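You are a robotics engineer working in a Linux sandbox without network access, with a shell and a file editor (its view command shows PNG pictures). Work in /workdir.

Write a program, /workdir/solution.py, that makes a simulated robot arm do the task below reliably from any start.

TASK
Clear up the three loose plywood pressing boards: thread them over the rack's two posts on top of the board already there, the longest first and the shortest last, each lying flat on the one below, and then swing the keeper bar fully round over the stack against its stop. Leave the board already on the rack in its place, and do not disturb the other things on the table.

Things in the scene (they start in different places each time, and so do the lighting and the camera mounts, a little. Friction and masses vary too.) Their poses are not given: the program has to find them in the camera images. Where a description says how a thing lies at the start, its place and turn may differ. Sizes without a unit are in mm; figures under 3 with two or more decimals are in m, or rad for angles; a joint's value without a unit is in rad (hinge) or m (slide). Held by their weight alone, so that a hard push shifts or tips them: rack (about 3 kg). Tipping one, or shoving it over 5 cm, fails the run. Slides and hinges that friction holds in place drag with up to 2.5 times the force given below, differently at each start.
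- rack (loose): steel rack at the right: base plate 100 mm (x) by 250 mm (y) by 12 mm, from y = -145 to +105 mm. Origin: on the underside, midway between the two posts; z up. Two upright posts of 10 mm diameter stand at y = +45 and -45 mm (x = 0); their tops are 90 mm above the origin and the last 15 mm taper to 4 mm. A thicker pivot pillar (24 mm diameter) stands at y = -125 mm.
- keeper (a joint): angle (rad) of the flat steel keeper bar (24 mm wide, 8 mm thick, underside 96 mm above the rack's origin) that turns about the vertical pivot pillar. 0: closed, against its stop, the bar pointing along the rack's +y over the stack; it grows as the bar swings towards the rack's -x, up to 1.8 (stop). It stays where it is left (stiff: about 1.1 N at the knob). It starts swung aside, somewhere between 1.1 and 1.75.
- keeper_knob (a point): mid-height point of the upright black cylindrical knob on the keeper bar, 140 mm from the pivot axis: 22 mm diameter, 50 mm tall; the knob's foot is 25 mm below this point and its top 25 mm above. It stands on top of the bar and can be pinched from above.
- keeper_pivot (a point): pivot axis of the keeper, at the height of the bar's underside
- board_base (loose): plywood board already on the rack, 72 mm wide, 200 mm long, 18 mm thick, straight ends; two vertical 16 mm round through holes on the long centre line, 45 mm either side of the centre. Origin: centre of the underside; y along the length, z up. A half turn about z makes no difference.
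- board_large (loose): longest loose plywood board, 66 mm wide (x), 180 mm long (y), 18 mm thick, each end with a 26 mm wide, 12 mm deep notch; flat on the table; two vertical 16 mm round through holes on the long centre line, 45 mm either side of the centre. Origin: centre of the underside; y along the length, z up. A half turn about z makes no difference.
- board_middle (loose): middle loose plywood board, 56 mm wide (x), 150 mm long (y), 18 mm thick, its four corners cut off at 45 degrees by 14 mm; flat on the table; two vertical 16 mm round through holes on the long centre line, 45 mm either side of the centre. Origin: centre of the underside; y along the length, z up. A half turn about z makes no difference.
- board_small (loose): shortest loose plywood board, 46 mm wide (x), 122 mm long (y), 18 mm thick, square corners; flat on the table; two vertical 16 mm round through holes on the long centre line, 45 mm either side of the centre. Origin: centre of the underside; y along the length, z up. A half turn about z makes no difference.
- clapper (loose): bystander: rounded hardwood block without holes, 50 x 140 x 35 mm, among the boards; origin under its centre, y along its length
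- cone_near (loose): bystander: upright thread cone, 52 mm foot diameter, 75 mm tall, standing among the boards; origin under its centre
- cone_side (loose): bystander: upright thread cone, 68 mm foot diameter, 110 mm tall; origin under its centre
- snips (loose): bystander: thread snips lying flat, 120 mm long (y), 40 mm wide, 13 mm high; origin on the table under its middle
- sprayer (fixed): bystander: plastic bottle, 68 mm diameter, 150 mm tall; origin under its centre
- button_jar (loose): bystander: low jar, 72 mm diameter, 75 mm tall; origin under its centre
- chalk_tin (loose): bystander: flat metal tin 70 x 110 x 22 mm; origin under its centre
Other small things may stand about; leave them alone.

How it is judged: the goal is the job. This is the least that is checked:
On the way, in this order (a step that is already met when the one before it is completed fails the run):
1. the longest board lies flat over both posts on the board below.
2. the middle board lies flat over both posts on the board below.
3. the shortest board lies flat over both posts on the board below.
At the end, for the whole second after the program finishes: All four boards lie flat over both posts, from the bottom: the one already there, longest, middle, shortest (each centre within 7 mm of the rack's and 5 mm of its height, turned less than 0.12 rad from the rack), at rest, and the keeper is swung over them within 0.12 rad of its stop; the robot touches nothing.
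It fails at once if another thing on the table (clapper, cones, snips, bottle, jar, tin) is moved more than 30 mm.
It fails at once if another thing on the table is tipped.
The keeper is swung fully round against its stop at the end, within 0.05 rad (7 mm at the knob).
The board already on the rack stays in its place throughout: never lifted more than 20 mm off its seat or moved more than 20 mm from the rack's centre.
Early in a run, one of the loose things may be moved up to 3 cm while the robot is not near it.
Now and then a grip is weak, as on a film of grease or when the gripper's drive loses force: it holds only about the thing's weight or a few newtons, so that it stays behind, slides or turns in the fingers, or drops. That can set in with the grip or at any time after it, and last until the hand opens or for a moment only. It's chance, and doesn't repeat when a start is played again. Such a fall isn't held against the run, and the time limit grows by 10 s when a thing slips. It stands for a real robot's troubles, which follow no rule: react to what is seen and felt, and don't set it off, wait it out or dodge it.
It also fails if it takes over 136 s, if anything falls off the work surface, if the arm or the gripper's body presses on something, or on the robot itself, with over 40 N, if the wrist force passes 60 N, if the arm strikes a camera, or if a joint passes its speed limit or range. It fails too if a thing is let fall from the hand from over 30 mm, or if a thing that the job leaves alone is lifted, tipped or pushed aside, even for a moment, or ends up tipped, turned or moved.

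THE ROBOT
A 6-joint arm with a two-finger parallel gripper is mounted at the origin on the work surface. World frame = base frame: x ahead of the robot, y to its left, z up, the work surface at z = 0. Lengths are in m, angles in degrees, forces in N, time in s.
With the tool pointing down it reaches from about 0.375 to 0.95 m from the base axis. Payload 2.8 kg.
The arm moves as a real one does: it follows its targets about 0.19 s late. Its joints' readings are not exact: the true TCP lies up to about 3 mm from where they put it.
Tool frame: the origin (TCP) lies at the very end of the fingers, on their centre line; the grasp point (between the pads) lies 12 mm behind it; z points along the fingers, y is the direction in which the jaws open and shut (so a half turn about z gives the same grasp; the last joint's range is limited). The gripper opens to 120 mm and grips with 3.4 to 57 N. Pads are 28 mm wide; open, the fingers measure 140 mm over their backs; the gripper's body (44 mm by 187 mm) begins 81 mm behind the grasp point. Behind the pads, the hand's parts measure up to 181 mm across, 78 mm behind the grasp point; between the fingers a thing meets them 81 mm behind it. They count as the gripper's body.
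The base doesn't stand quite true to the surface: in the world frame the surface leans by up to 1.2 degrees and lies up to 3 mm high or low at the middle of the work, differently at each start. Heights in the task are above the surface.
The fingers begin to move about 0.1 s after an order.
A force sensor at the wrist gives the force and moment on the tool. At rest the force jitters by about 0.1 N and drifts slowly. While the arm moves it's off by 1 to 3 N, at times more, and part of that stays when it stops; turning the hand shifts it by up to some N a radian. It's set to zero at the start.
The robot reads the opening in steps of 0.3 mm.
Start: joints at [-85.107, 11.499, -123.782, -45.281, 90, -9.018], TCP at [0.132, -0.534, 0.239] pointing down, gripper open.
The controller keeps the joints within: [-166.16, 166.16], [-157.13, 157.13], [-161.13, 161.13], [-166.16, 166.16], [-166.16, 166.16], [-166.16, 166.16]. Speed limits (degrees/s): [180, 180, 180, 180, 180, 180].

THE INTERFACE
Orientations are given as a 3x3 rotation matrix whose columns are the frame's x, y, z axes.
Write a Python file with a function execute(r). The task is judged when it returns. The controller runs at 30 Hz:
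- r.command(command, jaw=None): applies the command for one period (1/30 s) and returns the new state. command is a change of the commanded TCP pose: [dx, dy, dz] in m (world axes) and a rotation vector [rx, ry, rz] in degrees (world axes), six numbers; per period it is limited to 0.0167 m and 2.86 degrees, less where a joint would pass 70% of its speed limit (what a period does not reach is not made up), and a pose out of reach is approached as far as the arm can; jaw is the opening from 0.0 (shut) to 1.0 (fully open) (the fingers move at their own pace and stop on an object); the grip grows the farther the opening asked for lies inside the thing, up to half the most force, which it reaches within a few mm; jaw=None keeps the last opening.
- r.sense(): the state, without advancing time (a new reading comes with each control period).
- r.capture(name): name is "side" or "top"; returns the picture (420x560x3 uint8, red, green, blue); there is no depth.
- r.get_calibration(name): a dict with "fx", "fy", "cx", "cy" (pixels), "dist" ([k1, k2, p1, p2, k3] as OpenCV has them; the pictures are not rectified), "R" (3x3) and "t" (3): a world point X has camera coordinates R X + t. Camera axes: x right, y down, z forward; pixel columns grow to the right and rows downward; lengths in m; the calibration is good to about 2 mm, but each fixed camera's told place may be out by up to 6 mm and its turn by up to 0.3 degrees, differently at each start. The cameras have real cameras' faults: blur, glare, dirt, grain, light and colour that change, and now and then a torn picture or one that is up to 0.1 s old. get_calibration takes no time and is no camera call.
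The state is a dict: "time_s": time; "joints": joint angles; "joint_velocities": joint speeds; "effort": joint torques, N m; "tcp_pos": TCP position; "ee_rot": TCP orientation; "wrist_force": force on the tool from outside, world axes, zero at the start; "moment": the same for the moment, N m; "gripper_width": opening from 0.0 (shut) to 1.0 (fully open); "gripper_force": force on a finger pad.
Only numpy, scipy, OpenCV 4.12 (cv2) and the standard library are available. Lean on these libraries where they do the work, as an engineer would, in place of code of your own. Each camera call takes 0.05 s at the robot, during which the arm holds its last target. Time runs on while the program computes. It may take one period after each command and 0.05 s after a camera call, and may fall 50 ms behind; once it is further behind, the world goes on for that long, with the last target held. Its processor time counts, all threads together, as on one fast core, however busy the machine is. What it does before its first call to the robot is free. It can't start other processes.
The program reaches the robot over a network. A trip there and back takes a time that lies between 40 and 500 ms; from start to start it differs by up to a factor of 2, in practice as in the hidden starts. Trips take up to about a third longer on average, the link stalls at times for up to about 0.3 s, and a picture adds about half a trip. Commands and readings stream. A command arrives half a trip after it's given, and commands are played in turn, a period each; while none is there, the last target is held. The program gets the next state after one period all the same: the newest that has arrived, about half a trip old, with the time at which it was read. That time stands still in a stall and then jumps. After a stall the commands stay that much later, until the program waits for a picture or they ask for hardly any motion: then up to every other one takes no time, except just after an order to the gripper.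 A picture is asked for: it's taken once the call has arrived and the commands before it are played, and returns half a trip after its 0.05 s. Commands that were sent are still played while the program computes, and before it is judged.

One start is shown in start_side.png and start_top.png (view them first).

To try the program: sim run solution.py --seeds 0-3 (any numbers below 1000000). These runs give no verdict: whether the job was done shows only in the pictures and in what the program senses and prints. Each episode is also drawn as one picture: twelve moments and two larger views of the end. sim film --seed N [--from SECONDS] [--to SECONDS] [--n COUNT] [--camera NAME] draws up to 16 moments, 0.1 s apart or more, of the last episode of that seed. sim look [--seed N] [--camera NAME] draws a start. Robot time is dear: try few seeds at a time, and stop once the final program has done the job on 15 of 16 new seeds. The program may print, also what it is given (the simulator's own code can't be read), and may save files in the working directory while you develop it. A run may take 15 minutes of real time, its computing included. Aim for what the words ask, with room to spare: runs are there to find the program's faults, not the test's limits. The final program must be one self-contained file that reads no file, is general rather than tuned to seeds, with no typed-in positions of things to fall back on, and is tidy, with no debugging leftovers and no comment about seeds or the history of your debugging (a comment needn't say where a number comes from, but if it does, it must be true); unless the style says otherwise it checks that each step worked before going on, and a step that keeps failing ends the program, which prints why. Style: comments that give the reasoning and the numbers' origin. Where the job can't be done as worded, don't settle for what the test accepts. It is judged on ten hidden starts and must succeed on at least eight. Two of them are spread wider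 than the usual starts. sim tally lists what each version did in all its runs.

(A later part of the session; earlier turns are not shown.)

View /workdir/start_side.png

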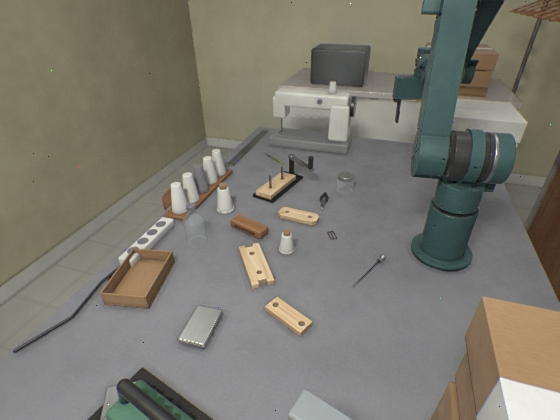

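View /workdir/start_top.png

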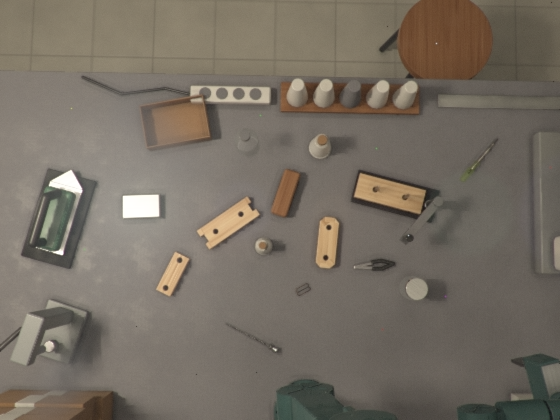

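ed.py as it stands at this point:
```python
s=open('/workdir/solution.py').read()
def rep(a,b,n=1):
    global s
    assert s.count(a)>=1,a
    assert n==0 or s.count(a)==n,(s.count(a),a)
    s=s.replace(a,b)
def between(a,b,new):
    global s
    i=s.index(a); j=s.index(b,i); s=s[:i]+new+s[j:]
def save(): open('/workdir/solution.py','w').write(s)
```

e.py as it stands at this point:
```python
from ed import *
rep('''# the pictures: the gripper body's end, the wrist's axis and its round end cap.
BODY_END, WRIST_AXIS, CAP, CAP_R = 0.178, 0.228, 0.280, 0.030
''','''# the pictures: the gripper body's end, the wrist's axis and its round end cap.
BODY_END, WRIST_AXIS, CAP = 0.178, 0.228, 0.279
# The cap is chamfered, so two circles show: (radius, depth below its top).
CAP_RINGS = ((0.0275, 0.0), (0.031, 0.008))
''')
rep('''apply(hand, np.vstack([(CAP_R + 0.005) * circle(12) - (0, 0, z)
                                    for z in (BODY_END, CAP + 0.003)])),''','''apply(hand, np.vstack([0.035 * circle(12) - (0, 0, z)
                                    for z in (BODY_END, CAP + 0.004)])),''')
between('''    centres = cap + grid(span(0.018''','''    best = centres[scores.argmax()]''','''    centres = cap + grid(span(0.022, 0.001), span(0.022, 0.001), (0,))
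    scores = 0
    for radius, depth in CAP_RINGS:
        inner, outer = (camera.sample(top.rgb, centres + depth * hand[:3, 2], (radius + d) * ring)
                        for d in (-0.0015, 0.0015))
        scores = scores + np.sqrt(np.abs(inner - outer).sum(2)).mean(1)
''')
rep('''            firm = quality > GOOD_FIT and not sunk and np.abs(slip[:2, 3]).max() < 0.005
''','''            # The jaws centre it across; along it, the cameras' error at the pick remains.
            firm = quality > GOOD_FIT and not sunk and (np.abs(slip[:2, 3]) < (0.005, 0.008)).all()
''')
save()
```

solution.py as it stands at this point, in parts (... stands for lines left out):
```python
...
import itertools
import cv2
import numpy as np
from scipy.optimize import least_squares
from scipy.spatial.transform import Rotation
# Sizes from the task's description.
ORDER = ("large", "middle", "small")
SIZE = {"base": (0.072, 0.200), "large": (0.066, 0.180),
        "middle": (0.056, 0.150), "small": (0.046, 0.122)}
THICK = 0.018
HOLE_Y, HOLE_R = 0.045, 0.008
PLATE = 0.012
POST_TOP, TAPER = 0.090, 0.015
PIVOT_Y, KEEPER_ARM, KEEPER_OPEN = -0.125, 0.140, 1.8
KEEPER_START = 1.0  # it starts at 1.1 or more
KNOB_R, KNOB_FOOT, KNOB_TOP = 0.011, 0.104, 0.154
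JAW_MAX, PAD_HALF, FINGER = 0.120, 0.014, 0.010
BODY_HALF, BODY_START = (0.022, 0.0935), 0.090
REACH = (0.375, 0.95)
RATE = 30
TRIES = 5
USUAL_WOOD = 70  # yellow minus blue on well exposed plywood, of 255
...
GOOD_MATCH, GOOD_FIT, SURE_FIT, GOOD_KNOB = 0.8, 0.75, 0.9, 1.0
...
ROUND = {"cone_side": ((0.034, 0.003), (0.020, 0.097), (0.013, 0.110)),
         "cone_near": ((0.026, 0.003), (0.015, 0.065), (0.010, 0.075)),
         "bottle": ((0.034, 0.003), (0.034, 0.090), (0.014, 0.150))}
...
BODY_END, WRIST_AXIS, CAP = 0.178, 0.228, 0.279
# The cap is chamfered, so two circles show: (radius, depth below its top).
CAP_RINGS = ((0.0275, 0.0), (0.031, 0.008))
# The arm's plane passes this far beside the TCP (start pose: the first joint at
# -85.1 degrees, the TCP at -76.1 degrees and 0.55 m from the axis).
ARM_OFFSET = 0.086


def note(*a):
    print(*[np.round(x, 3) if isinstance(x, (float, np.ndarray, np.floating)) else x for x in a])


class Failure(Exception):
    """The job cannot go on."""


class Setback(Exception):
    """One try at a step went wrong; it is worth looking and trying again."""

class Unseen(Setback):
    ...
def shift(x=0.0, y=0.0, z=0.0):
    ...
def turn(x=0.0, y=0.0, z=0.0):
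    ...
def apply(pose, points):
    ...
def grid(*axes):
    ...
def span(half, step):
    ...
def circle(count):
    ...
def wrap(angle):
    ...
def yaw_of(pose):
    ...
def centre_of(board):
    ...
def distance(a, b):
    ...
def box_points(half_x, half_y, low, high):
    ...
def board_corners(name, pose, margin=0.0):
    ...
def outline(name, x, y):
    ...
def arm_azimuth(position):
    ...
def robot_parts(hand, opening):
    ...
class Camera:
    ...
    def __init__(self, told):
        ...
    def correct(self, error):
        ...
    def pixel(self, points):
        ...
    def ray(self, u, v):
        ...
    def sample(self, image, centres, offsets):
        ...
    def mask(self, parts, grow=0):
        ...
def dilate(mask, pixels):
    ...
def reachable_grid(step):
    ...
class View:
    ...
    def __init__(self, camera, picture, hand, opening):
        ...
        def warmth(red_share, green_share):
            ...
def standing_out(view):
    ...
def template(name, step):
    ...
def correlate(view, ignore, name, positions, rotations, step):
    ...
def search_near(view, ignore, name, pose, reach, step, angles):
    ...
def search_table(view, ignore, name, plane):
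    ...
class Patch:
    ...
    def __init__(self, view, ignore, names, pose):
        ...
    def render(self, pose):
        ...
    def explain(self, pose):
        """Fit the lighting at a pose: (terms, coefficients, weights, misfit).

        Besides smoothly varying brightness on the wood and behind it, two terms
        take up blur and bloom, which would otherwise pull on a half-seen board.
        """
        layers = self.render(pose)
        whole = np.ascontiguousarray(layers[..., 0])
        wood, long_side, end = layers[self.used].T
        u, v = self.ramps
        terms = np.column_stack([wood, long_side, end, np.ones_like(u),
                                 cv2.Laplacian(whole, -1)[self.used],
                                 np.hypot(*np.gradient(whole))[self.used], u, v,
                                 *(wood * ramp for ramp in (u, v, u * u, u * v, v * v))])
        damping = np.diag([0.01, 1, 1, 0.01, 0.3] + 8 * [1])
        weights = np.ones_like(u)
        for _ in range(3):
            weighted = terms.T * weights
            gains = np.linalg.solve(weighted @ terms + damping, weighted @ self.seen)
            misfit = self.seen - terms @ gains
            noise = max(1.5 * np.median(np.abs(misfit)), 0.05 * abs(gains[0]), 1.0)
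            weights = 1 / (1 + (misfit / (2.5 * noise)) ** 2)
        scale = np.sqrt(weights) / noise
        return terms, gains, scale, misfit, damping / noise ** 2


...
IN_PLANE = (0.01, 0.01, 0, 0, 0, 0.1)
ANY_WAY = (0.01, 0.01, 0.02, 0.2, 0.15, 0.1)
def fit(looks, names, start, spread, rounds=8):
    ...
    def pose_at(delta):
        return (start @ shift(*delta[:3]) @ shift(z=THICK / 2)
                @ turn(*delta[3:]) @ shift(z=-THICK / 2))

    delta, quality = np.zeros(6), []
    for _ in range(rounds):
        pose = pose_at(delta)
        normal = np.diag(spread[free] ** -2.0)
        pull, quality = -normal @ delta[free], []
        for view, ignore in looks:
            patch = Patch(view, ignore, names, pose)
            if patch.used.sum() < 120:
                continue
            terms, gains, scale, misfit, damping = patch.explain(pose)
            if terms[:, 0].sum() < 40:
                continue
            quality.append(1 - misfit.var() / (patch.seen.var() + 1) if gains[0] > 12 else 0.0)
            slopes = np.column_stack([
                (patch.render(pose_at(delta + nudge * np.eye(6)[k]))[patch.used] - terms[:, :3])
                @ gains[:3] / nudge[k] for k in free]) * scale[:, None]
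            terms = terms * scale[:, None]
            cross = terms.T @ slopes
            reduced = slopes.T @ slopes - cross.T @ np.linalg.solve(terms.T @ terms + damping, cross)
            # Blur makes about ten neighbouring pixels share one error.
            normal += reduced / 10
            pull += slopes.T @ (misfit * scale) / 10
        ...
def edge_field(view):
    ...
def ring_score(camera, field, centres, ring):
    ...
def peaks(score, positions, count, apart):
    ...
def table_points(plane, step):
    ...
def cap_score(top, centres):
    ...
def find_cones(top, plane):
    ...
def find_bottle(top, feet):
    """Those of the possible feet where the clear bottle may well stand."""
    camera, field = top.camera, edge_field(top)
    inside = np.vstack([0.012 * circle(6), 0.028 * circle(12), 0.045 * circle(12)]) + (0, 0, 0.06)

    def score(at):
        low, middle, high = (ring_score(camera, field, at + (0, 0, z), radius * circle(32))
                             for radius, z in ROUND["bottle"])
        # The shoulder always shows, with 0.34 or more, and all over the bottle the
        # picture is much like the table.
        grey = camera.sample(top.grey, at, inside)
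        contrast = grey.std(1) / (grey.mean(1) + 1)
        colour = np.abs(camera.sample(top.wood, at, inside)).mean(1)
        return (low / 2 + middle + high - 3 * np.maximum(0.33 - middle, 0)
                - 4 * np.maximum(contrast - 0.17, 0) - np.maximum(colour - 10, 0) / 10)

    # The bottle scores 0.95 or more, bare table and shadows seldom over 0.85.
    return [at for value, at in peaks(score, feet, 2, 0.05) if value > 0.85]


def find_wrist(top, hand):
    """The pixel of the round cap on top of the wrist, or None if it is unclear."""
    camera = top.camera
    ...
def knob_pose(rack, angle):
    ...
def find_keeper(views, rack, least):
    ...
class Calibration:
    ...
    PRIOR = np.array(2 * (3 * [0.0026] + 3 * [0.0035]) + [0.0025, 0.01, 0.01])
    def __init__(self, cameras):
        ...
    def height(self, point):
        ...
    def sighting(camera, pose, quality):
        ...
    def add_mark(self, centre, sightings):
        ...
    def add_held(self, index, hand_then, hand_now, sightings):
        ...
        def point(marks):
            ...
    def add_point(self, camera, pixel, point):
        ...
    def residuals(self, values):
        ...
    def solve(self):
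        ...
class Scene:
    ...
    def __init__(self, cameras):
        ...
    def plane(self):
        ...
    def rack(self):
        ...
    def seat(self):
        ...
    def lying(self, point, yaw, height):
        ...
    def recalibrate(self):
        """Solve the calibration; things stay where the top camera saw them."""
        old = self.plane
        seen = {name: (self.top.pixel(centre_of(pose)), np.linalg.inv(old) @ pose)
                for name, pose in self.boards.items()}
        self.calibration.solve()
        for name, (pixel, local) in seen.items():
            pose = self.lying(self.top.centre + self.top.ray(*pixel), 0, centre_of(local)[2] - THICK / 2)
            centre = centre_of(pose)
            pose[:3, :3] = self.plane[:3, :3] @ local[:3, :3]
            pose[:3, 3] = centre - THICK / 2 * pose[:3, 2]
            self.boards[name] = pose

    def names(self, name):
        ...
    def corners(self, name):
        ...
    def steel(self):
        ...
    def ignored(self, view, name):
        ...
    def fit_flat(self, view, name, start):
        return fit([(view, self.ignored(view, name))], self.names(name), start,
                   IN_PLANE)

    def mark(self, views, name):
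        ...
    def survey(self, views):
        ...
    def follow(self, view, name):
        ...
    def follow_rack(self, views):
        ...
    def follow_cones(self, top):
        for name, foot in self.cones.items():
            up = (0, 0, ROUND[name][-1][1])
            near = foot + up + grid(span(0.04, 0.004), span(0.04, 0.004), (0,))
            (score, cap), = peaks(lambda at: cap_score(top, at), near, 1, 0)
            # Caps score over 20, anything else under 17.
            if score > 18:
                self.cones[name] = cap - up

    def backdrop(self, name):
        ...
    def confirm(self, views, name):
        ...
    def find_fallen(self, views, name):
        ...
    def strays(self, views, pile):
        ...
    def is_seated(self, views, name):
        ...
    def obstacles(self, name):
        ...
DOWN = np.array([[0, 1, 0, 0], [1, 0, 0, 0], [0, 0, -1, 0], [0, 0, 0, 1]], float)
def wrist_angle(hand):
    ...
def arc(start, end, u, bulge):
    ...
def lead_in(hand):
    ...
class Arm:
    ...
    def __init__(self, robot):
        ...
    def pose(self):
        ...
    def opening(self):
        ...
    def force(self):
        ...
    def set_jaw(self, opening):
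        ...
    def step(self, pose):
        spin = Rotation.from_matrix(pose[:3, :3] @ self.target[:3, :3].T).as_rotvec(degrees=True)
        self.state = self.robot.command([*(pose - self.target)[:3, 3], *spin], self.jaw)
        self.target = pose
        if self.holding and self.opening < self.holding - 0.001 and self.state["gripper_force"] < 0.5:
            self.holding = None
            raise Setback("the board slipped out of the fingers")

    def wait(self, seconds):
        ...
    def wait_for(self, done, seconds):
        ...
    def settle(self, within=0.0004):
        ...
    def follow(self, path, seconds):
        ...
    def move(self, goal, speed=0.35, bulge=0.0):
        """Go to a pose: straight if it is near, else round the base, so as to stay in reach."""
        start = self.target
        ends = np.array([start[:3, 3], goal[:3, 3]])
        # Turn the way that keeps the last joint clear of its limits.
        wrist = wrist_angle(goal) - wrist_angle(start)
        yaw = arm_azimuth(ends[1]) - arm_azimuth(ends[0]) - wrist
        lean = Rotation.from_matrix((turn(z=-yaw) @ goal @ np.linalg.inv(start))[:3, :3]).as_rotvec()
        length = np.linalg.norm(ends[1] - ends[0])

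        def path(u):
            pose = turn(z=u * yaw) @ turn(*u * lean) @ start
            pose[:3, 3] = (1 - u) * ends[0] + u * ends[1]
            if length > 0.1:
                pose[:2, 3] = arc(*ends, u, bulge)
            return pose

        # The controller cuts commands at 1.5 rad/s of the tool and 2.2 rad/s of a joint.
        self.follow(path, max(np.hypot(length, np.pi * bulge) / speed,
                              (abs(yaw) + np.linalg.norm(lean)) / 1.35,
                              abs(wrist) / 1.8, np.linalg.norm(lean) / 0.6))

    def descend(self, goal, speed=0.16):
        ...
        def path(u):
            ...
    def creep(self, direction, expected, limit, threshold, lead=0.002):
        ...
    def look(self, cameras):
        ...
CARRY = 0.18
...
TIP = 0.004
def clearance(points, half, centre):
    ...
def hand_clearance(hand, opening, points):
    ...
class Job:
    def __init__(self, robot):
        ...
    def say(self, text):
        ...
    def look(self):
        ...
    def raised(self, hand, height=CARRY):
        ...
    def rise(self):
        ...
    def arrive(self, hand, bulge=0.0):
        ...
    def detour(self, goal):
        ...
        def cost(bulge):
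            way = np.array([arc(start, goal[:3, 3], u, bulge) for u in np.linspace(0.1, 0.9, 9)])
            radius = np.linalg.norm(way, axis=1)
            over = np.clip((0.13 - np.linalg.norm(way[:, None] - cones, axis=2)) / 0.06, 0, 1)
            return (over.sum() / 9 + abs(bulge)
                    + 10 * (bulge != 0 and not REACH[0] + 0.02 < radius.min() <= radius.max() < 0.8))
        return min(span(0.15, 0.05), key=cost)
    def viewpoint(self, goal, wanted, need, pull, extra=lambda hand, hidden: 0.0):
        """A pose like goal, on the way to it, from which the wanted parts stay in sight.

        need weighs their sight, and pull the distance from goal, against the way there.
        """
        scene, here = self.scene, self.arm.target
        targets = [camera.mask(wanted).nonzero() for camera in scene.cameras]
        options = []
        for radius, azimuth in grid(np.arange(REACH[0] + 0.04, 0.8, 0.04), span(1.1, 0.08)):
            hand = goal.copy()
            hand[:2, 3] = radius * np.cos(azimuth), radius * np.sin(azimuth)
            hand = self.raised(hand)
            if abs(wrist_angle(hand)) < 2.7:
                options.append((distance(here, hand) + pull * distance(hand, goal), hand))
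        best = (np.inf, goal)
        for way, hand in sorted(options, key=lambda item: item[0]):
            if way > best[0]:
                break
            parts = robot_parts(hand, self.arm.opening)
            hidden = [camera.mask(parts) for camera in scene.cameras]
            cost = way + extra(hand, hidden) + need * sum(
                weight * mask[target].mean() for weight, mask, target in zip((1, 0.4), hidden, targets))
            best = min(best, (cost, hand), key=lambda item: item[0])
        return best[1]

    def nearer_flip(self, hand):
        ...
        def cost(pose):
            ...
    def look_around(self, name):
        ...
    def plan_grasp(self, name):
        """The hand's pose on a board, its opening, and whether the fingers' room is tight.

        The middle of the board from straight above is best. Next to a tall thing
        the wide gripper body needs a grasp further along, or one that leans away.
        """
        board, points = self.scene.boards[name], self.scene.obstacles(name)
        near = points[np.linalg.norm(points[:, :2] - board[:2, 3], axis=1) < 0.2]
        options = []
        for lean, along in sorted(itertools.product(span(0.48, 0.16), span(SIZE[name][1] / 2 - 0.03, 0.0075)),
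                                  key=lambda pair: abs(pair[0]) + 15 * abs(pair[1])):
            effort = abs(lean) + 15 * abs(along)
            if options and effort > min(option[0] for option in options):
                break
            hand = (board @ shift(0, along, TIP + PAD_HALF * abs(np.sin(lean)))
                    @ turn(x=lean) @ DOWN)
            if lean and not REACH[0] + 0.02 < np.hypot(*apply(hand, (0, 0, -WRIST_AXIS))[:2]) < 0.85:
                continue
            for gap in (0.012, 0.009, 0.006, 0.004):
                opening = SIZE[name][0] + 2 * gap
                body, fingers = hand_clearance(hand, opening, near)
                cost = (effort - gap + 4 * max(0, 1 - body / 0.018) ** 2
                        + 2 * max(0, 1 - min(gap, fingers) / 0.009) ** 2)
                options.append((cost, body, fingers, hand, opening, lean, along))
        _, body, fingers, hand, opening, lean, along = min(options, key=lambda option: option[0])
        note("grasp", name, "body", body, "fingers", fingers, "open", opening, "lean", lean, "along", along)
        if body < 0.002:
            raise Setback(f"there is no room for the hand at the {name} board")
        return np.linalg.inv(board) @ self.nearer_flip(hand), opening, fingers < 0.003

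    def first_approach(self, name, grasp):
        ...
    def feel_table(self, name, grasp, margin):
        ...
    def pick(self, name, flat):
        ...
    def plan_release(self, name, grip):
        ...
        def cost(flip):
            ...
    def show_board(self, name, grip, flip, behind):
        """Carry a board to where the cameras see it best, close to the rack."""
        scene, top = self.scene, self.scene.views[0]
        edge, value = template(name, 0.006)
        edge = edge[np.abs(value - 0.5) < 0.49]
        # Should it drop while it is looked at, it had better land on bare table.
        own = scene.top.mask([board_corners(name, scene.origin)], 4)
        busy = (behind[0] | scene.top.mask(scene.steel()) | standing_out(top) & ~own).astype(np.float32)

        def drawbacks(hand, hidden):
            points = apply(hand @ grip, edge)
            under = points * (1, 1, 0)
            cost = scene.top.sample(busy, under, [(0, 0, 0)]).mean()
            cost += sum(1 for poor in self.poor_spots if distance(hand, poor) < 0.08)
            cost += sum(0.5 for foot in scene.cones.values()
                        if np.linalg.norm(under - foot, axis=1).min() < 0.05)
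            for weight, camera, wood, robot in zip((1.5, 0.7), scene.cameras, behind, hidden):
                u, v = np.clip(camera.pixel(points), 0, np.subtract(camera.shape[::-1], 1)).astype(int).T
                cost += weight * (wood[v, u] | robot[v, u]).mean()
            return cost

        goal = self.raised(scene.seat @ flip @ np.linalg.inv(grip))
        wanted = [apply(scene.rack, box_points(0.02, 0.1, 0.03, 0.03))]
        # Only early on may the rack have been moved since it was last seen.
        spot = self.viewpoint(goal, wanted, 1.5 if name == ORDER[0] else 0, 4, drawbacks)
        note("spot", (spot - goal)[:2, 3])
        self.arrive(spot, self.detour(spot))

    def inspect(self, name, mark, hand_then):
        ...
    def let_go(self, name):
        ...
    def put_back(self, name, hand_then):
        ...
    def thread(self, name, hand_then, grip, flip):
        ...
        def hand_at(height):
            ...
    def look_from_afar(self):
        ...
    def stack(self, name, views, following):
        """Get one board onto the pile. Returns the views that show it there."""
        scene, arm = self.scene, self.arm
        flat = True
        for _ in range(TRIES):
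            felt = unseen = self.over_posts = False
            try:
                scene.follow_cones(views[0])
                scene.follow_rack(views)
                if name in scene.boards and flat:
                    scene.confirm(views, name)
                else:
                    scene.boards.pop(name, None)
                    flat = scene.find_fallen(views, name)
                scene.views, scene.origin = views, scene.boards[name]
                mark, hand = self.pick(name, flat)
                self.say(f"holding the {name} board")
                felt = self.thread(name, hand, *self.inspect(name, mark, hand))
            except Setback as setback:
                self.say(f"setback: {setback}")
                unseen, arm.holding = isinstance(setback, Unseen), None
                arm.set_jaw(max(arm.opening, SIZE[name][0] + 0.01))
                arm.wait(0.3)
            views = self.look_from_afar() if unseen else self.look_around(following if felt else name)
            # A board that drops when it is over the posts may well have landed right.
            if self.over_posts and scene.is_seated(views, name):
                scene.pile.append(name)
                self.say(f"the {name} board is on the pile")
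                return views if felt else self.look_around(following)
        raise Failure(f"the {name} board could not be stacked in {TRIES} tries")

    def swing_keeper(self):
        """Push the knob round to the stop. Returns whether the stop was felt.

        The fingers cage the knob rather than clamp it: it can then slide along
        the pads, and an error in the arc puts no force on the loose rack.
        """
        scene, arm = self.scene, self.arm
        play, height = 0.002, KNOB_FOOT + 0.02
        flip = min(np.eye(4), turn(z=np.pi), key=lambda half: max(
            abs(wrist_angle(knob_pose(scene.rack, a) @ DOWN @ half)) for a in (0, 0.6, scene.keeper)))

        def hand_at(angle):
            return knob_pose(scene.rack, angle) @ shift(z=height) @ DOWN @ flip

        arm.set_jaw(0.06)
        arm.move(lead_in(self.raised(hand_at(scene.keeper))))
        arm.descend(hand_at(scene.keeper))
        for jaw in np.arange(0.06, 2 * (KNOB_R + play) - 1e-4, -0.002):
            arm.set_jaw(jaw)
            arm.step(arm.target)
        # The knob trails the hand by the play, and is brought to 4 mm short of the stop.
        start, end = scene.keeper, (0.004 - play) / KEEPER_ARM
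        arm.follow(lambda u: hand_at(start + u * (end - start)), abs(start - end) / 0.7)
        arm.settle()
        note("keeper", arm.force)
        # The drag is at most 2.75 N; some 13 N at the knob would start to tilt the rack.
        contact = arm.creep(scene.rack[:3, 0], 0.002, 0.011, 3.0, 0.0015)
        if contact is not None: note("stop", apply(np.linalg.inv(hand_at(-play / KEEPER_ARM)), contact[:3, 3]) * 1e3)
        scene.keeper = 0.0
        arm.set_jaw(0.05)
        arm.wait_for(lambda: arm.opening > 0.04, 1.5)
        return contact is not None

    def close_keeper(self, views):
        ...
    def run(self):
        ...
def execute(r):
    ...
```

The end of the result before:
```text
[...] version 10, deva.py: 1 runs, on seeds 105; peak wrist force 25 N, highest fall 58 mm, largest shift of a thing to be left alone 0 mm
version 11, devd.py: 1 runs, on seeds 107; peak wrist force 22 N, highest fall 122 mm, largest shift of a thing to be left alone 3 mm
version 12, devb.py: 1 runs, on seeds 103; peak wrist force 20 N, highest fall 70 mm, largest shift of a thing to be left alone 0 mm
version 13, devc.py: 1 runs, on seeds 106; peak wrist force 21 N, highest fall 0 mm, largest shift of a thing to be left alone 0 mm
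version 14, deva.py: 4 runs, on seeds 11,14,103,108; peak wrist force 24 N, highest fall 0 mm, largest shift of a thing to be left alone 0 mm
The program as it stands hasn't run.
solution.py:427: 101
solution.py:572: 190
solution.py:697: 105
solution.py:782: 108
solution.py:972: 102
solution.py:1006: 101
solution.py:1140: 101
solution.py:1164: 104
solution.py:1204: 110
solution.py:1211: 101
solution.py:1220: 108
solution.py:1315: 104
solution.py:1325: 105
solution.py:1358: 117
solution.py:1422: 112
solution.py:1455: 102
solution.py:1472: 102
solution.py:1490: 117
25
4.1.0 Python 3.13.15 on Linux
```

```bash
cd /workdir && cat devd.txt | grep -v "^    \(mark\|survey\|cal\|tips\|knob\)"; tail -12 devd.py; ls pics | grep 107
```

```text
seed 107: ran (101.49 s, 1.97 s of it while the program computed)
  peaks (forces smoothed over 0.04 s; joint_speed as a share of its limit): {'wrist_N': 21.91, 'joint_speed': 0.54}
  printed:
    resync [-0.246  1.708 -3.707]
    rack 0.991 [ 0.019 -0.01 ] 0.074
    confirm large 0.998 0.0
    grasp large body 0.076 fingers 0.047 open 0.09 lean 0.0 along 0.0
    wrist [-1. -3.  0.] 8.674 5.482
    hover 0.994 [  1.727 -20.755   0.154]
       8.3 s  setback: the large board has been moved
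    rack 0.994 [ 0.019 -0.006] 0.032
    confirm large 0.997 0.0
    grasp large body 0.076 fingers 0.023 open 0.09 lean 0.0 along 0.0
    wrist [ 0.5 -1.   0. ] 8.277 5.237
    hover 0.994 [-0.058 -0.032  0.   ]
    touch 0.306
    grip 65.908 28.51 [0.803 0.408 0.869]
      20.5 s  holding the large board
    spot [-0.126  0.029]
    INJECT 21.5833 [0.49247906 0.06513932 0.18434654]
      22.1 s  setback: the board slipped out of the fingers
    rack 0.751 [-0.343 -1.756] 0.052
    search 0.964 [ 0.447 -0.116  0.001]
    fallen 0.996 0.995 [36.727  1.175 32.908 -2.644]
    aslant 0.995 [36.727  1.175 32.908 -2.644]
    grasp large body 0.097 fingers 0.007 open 0.09 lean 0.0 along 0.0
    grip 65.908 28.417 [-0.177  0.042  0.397]
      32.8 s  holding the large board
    spot [-0.126  0.031]
    held large 0.949 [ 1.487  1.208 -1.253] -0.148 False 0.994 28.394
    top [ 1.524  1.432 -0.   ] -0.25
    rack 0.995 [-0.211  0.288] 0.142
    low [ 1.072  4.614 -0.841] 28.388
    seat [0.504 0.776 3.893]
    seated large [0, 0] [17.861  4.926]
      45.6 s  the large board is on the pile
    rack 0.989 [ 0.315 -1.105] 0.06
    confirm middle 0.996 0.0
    grasp middle body 0.025 fingers 0.051 open 0.08 lean 0.0 along 0.0
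    touch -1.042
    grip 55.835 28.492 [ 0.353 -0.039 -0.73 ]
      53.1 s  holding the middle board
    spot [0.092 0.018]
    held middle 0.944 [0.83  1.399 0.415] 0.696 False 0.995 28.489
    top [0.984 1.09  0.   ] -0.087
    rack 0.989 [ 0.328 -1.439] 0.01
    low [ 0.504  0.638 -0.541] 28.489
    seat [ 0.3   -0.656  0.604]
    resync [0.345 0.016 0.268]
    seated middle [0, 0] [8.032 4.788]
      67.4 s  the middle board is on the pile
    rack 0.981 [-0.372 -0.758] -0.078
    confirm small 0.997 0.0
    grasp small body 0.076 fingers 0.039 open 0.07 lean 0.0 along 0.0
    touch -0.369
    grip 46.049 2.25 [ 0.941  0.29  -0.427]
      75.0 s  holding the small board
    spot [-0.092  0.011]
    resync [-0.333 -0.009 -0.268]
    held small 0.935 [ 0.631  1.816 -0.618] -1.062 False 0.995 28.476
    top [ 0.627  2.188 -0.   ] 0.075
    rack 0.985 [ 0.207 -1.408] 0.158
    low [ 0.588 -0.112 -0.648] 28.475
    seat [-0.13  -0.33   0.069]
    seated small [0, 0] [10.02   6.944]
      89.5 s  the small board is on the pile
    rack 0.973 [ 0.43  -1.259] 0.293
    keeper [-1.784 -0.616 -1.976]
    stop [-0.135 -1.957  0.075]
    rack 0.965 [ 0.435 -1.635] -0.151
      99.9 s  the keeper is against its stop
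      99.9 s  done
    REC f96256
seed 107 drawn, picture: /workdir/pics/film_26_107.png
1 run
        s.left-=1
        if s.left<=0: s.done=2
        return jaw+.052
    return jaw
PHASE=[0]
def _arm(fn,board,n):
    f=getattr(Job,fn)
    def g(job,name,*a):
        if name==board and not PHASE[0]: PHASE[0]=n
        return f(job,name,*a)
    setattr(Job,fn,g)
_arm('show_board','large',30)
film_20_107.png
film_26_107.png
```

```bash
cd /workdir && sim film --seed 107 --from 21.5 --to 33 --n 12 --camera top
```

```text
picture: /workdir/pics/part_2_107.png
```

View /workdir/pics/part_2_107.png

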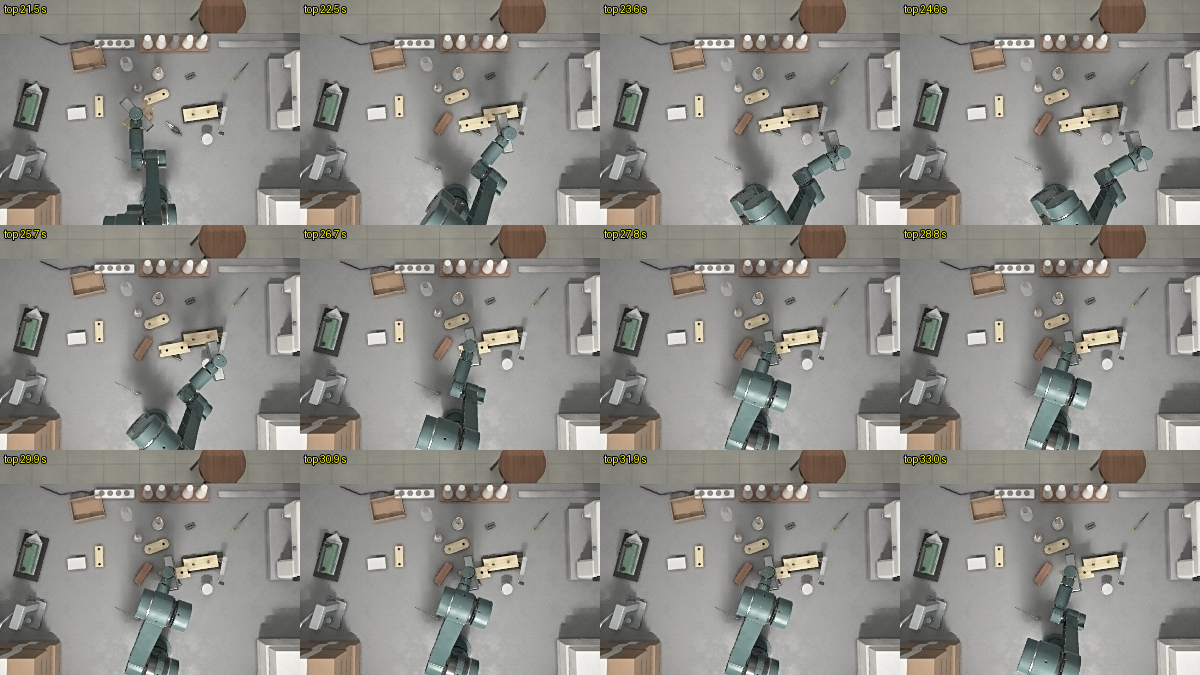

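```bash
cd /workdir && cp sol_v3.py solution.py && cat > e.py <<'EOF'
import re, ed
from ed import *
between('def note(*a):','class Failure','')
ed.s = "".join(l for l in ed.s.splitlines(True) if 'note(' not in l)
rep('POST_TOP, TAPER = 0.090, 0.015','POST_TOP = 0.090')
rep('''            reduced = slopes.T @ slopes - cross.T @ np.linalg.solve(terms.T @ terms + damping, cross)
            # Blur makes about ten neighbouring pixels share one error.
            normal += reduced / 10
''','''            lighting = cross.T @ np.linalg.solve(terms.T @ terms + damping, cross)
            # What the lighting terms can mimic says nothing about the pose, and
            # blur makes about ten neighbouring pixels share one error.
            normal += (slopes.T @ slopes - lighting) / 10
''')
rep('(terms, coefficients, weights, misfit).','(terms, gains, pixel weights, misfit, damping).')
rep('''            pose = self.lying(self.top.centre + self.top.ray(*pixel), 0, centre_of(local)[2] - THICK / 2)
''','''            height = centre_of(local)[2] - THICK / 2
            pose = self.lying(self.top.centre + self.top.ray(*pixel), 0, height)
''')
rep('''        return fit([(view, self.ignored(view, name))], self.names(name), start,
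                   IN_PLANE)
''','''        return fit([(view, self.ignored(view, name))], self.names(name), start, IN_PLANE)
''')
rep('''        if self.holding and self.opening < self.holding - 0.001 and self.state["gripper_force"] < 0.5:
''','''        empty = self.state["gripper_force"] < 0.5
        if self.holding and empty and self.opening < self.holding - 0.001:
''')
rep('''        lean = Rotation.from_matrix((turn(z=-yaw) @ goal @ np.linalg.inv(start))[:3, :3]).as_rotvec()
''','''        rest = turn(z=-yaw) @ goal @ np.linalg.inv(start)
        lean = Rotation.from_matrix(rest[:3, :3]).as_rotvec()
''')
rep('''            return (over.sum() / 9 + abs(bulge)
                    + 10 * (bulge != 0 and not REACH[0] + 0.02 < radius.min() <= radius.max() < 0.8))
''','''            in_reach = REACH[0] + 0.02 < radius.min() and radius.max() < 0.8
            return over.sum() / 9 + abs(bulge) + 10 * (bulge != 0 and not in_reach)
''')
rep('''            cost = way + extra(hand, hidden) + need * sum(
                weight * mask[target].mean() for weight, mask, target in zip((1, 0.4), hidden, targets))
''','''            from_top, from_side = (mask[target].mean() for mask, target in zip(hidden, targets))
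            cost = way + extra(hand, hidden) + need * (from_top + 0.4 * from_side)
''')
rep('''        for lean, along in sorted(itertools.product(span(0.48, 0.16), span(SIZE[name][1] / 2 - 0.03, 0.0075)),
                                  key=lambda pair: abs(pair[0]) + 15 * abs(pair[1])):
''','''        choices = itertools.product(span(0.48, 0.16), span(SIZE[name][1] / 2 - 0.03, 0.0075))
        for lean, along in sorted(choices, key=lambda pair: abs(pair[0]) + 15 * abs(pair[1])):
''')
rep('''            if lean and not REACH[0] + 0.02 < np.hypot(*apply(hand, (0, 0, -WRIST_AXIS))[:2]) < 0.85:
''','''            wrist_radius = np.hypot(*apply(hand, (0, 0, -WRIST_AXIS))[:2])
            if lean and not REACH[0] + 0.02 < wrist_radius < 0.85:
''')
rep('hand, opening, lean, along))','hand, opening))')
rep('hand, opening, lean, along = min','hand, opening = min')
rep('''        busy = (behind[0] | scene.top.mask(scene.steel()) | standing_out(top) & ~own).astype(np.float32)
''','''        busy = np.float32(behind[0] | scene.top.mask(scene.steel()) | standing_out(top) & ~own)
''')
rep('''                u, v = np.clip(camera.pixel(points), 0, np.subtract(camera.shape[::-1], 1)).astype(int).T
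''','''                last = np.subtract(camera.shape[::-1], 1)
                u, v = np.clip(camera.pixel(points), 0, last).astype(int).T
''')
rep('''            views = self.look_from_afar() if unseen else self.look_around(following if felt else name)
''','''            if unseen:
                views = self.look_from_afar()
            else:
                views = self.look_around(following if felt else name)
''')
rep('''        flip = min(np.eye(4), turn(z=np.pi), key=lambda half: max(
            abs(wrist_angle(knob_pose(scene.rack, a) @ DOWN @ half)) for a in (0, 0.6, scene.keeper)))
''','''        sweep = [knob_pose(scene.rack, angle) @ DOWN for angle in (0, 0.6, scene.keeper)]
        flip = min(np.eye(4), turn(z=np.pi),
                   key=lambda half: max(abs(wrist_angle(hand @ half)) for hand in sweep))
''')
rep('''        # The shoulder always shows, with 0.34 or more, and all over the bottle the
        # picture is much like the table.
''','''        # The shoulder is its plainest edge, and all over the bottle the picture is
        # much like the table.
''')
rep('''    # The bottle scores 0.95 or more, bare table and shadows seldom over 0.85.
''','''    # The bottle usually scores over 0.95, bare table and shadows seldom over 0.85.
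    # A false one only costs a less convenient grasp.
''')
rep('''            # Caps score over 20, anything else under 17.
''','''            # A cap in sight usually scores over 20; a hidden cone keeps its old place.
''')
rep('''TRIES = 5
''','''TRIES = 5  # at any one step, before the job is given up
''')
save()
EOF
python3 e.py && python3 -m pyflakes solution.py; awk 'length>100{print NR": "length}' solution.py; grep -n -i "note\|seed\|debug" solution.py; wc -l solution.py; diff <(sed 's/^ *//' sol_v3.py) <(sed 's/^ *//' solution.py) | grep -c '^[<>]'
python3 - <<'EOF'
import ast,re
s=open('/workdir/solution.py').read(); t=ast.parse(s)
names=set()
for n in ast.walk(t):
    if isinstance(n,(ast.FunctionDef,ast.ClassDef)): names.add(n.name)
    if isinstance(n,ast.Name) and isinstance(n.ctx,ast.Store): names.add(n.id)
    if isinstance(n,ast.Attribute) and isinstance(n.ctx,ast.Store): names.add(n.attr)
print([n for n in names if len(re.findall(r'\b%s\b'%n,s))<2])
# stored but never loaded inside a function
for f in ast.walk(t):
    if isinstance(f,ast.FunctionDef):
        st={n.id for n in ast.walk(f) if isinstance(n,ast.Name) and isinstance(n.ctx,ast.Store)}|{a.arg for a in f.args.args}
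        ld={n.id for n in ast.walk(f) if isinstance(n,ast.Name) and isinstance(n.ctx,ast.Load)}
        if st-ld-{'_','self'}: print(f.name,st-ld-{'_','self'})
EOF
```

```text
1521 solution.py
96
['execute']
```

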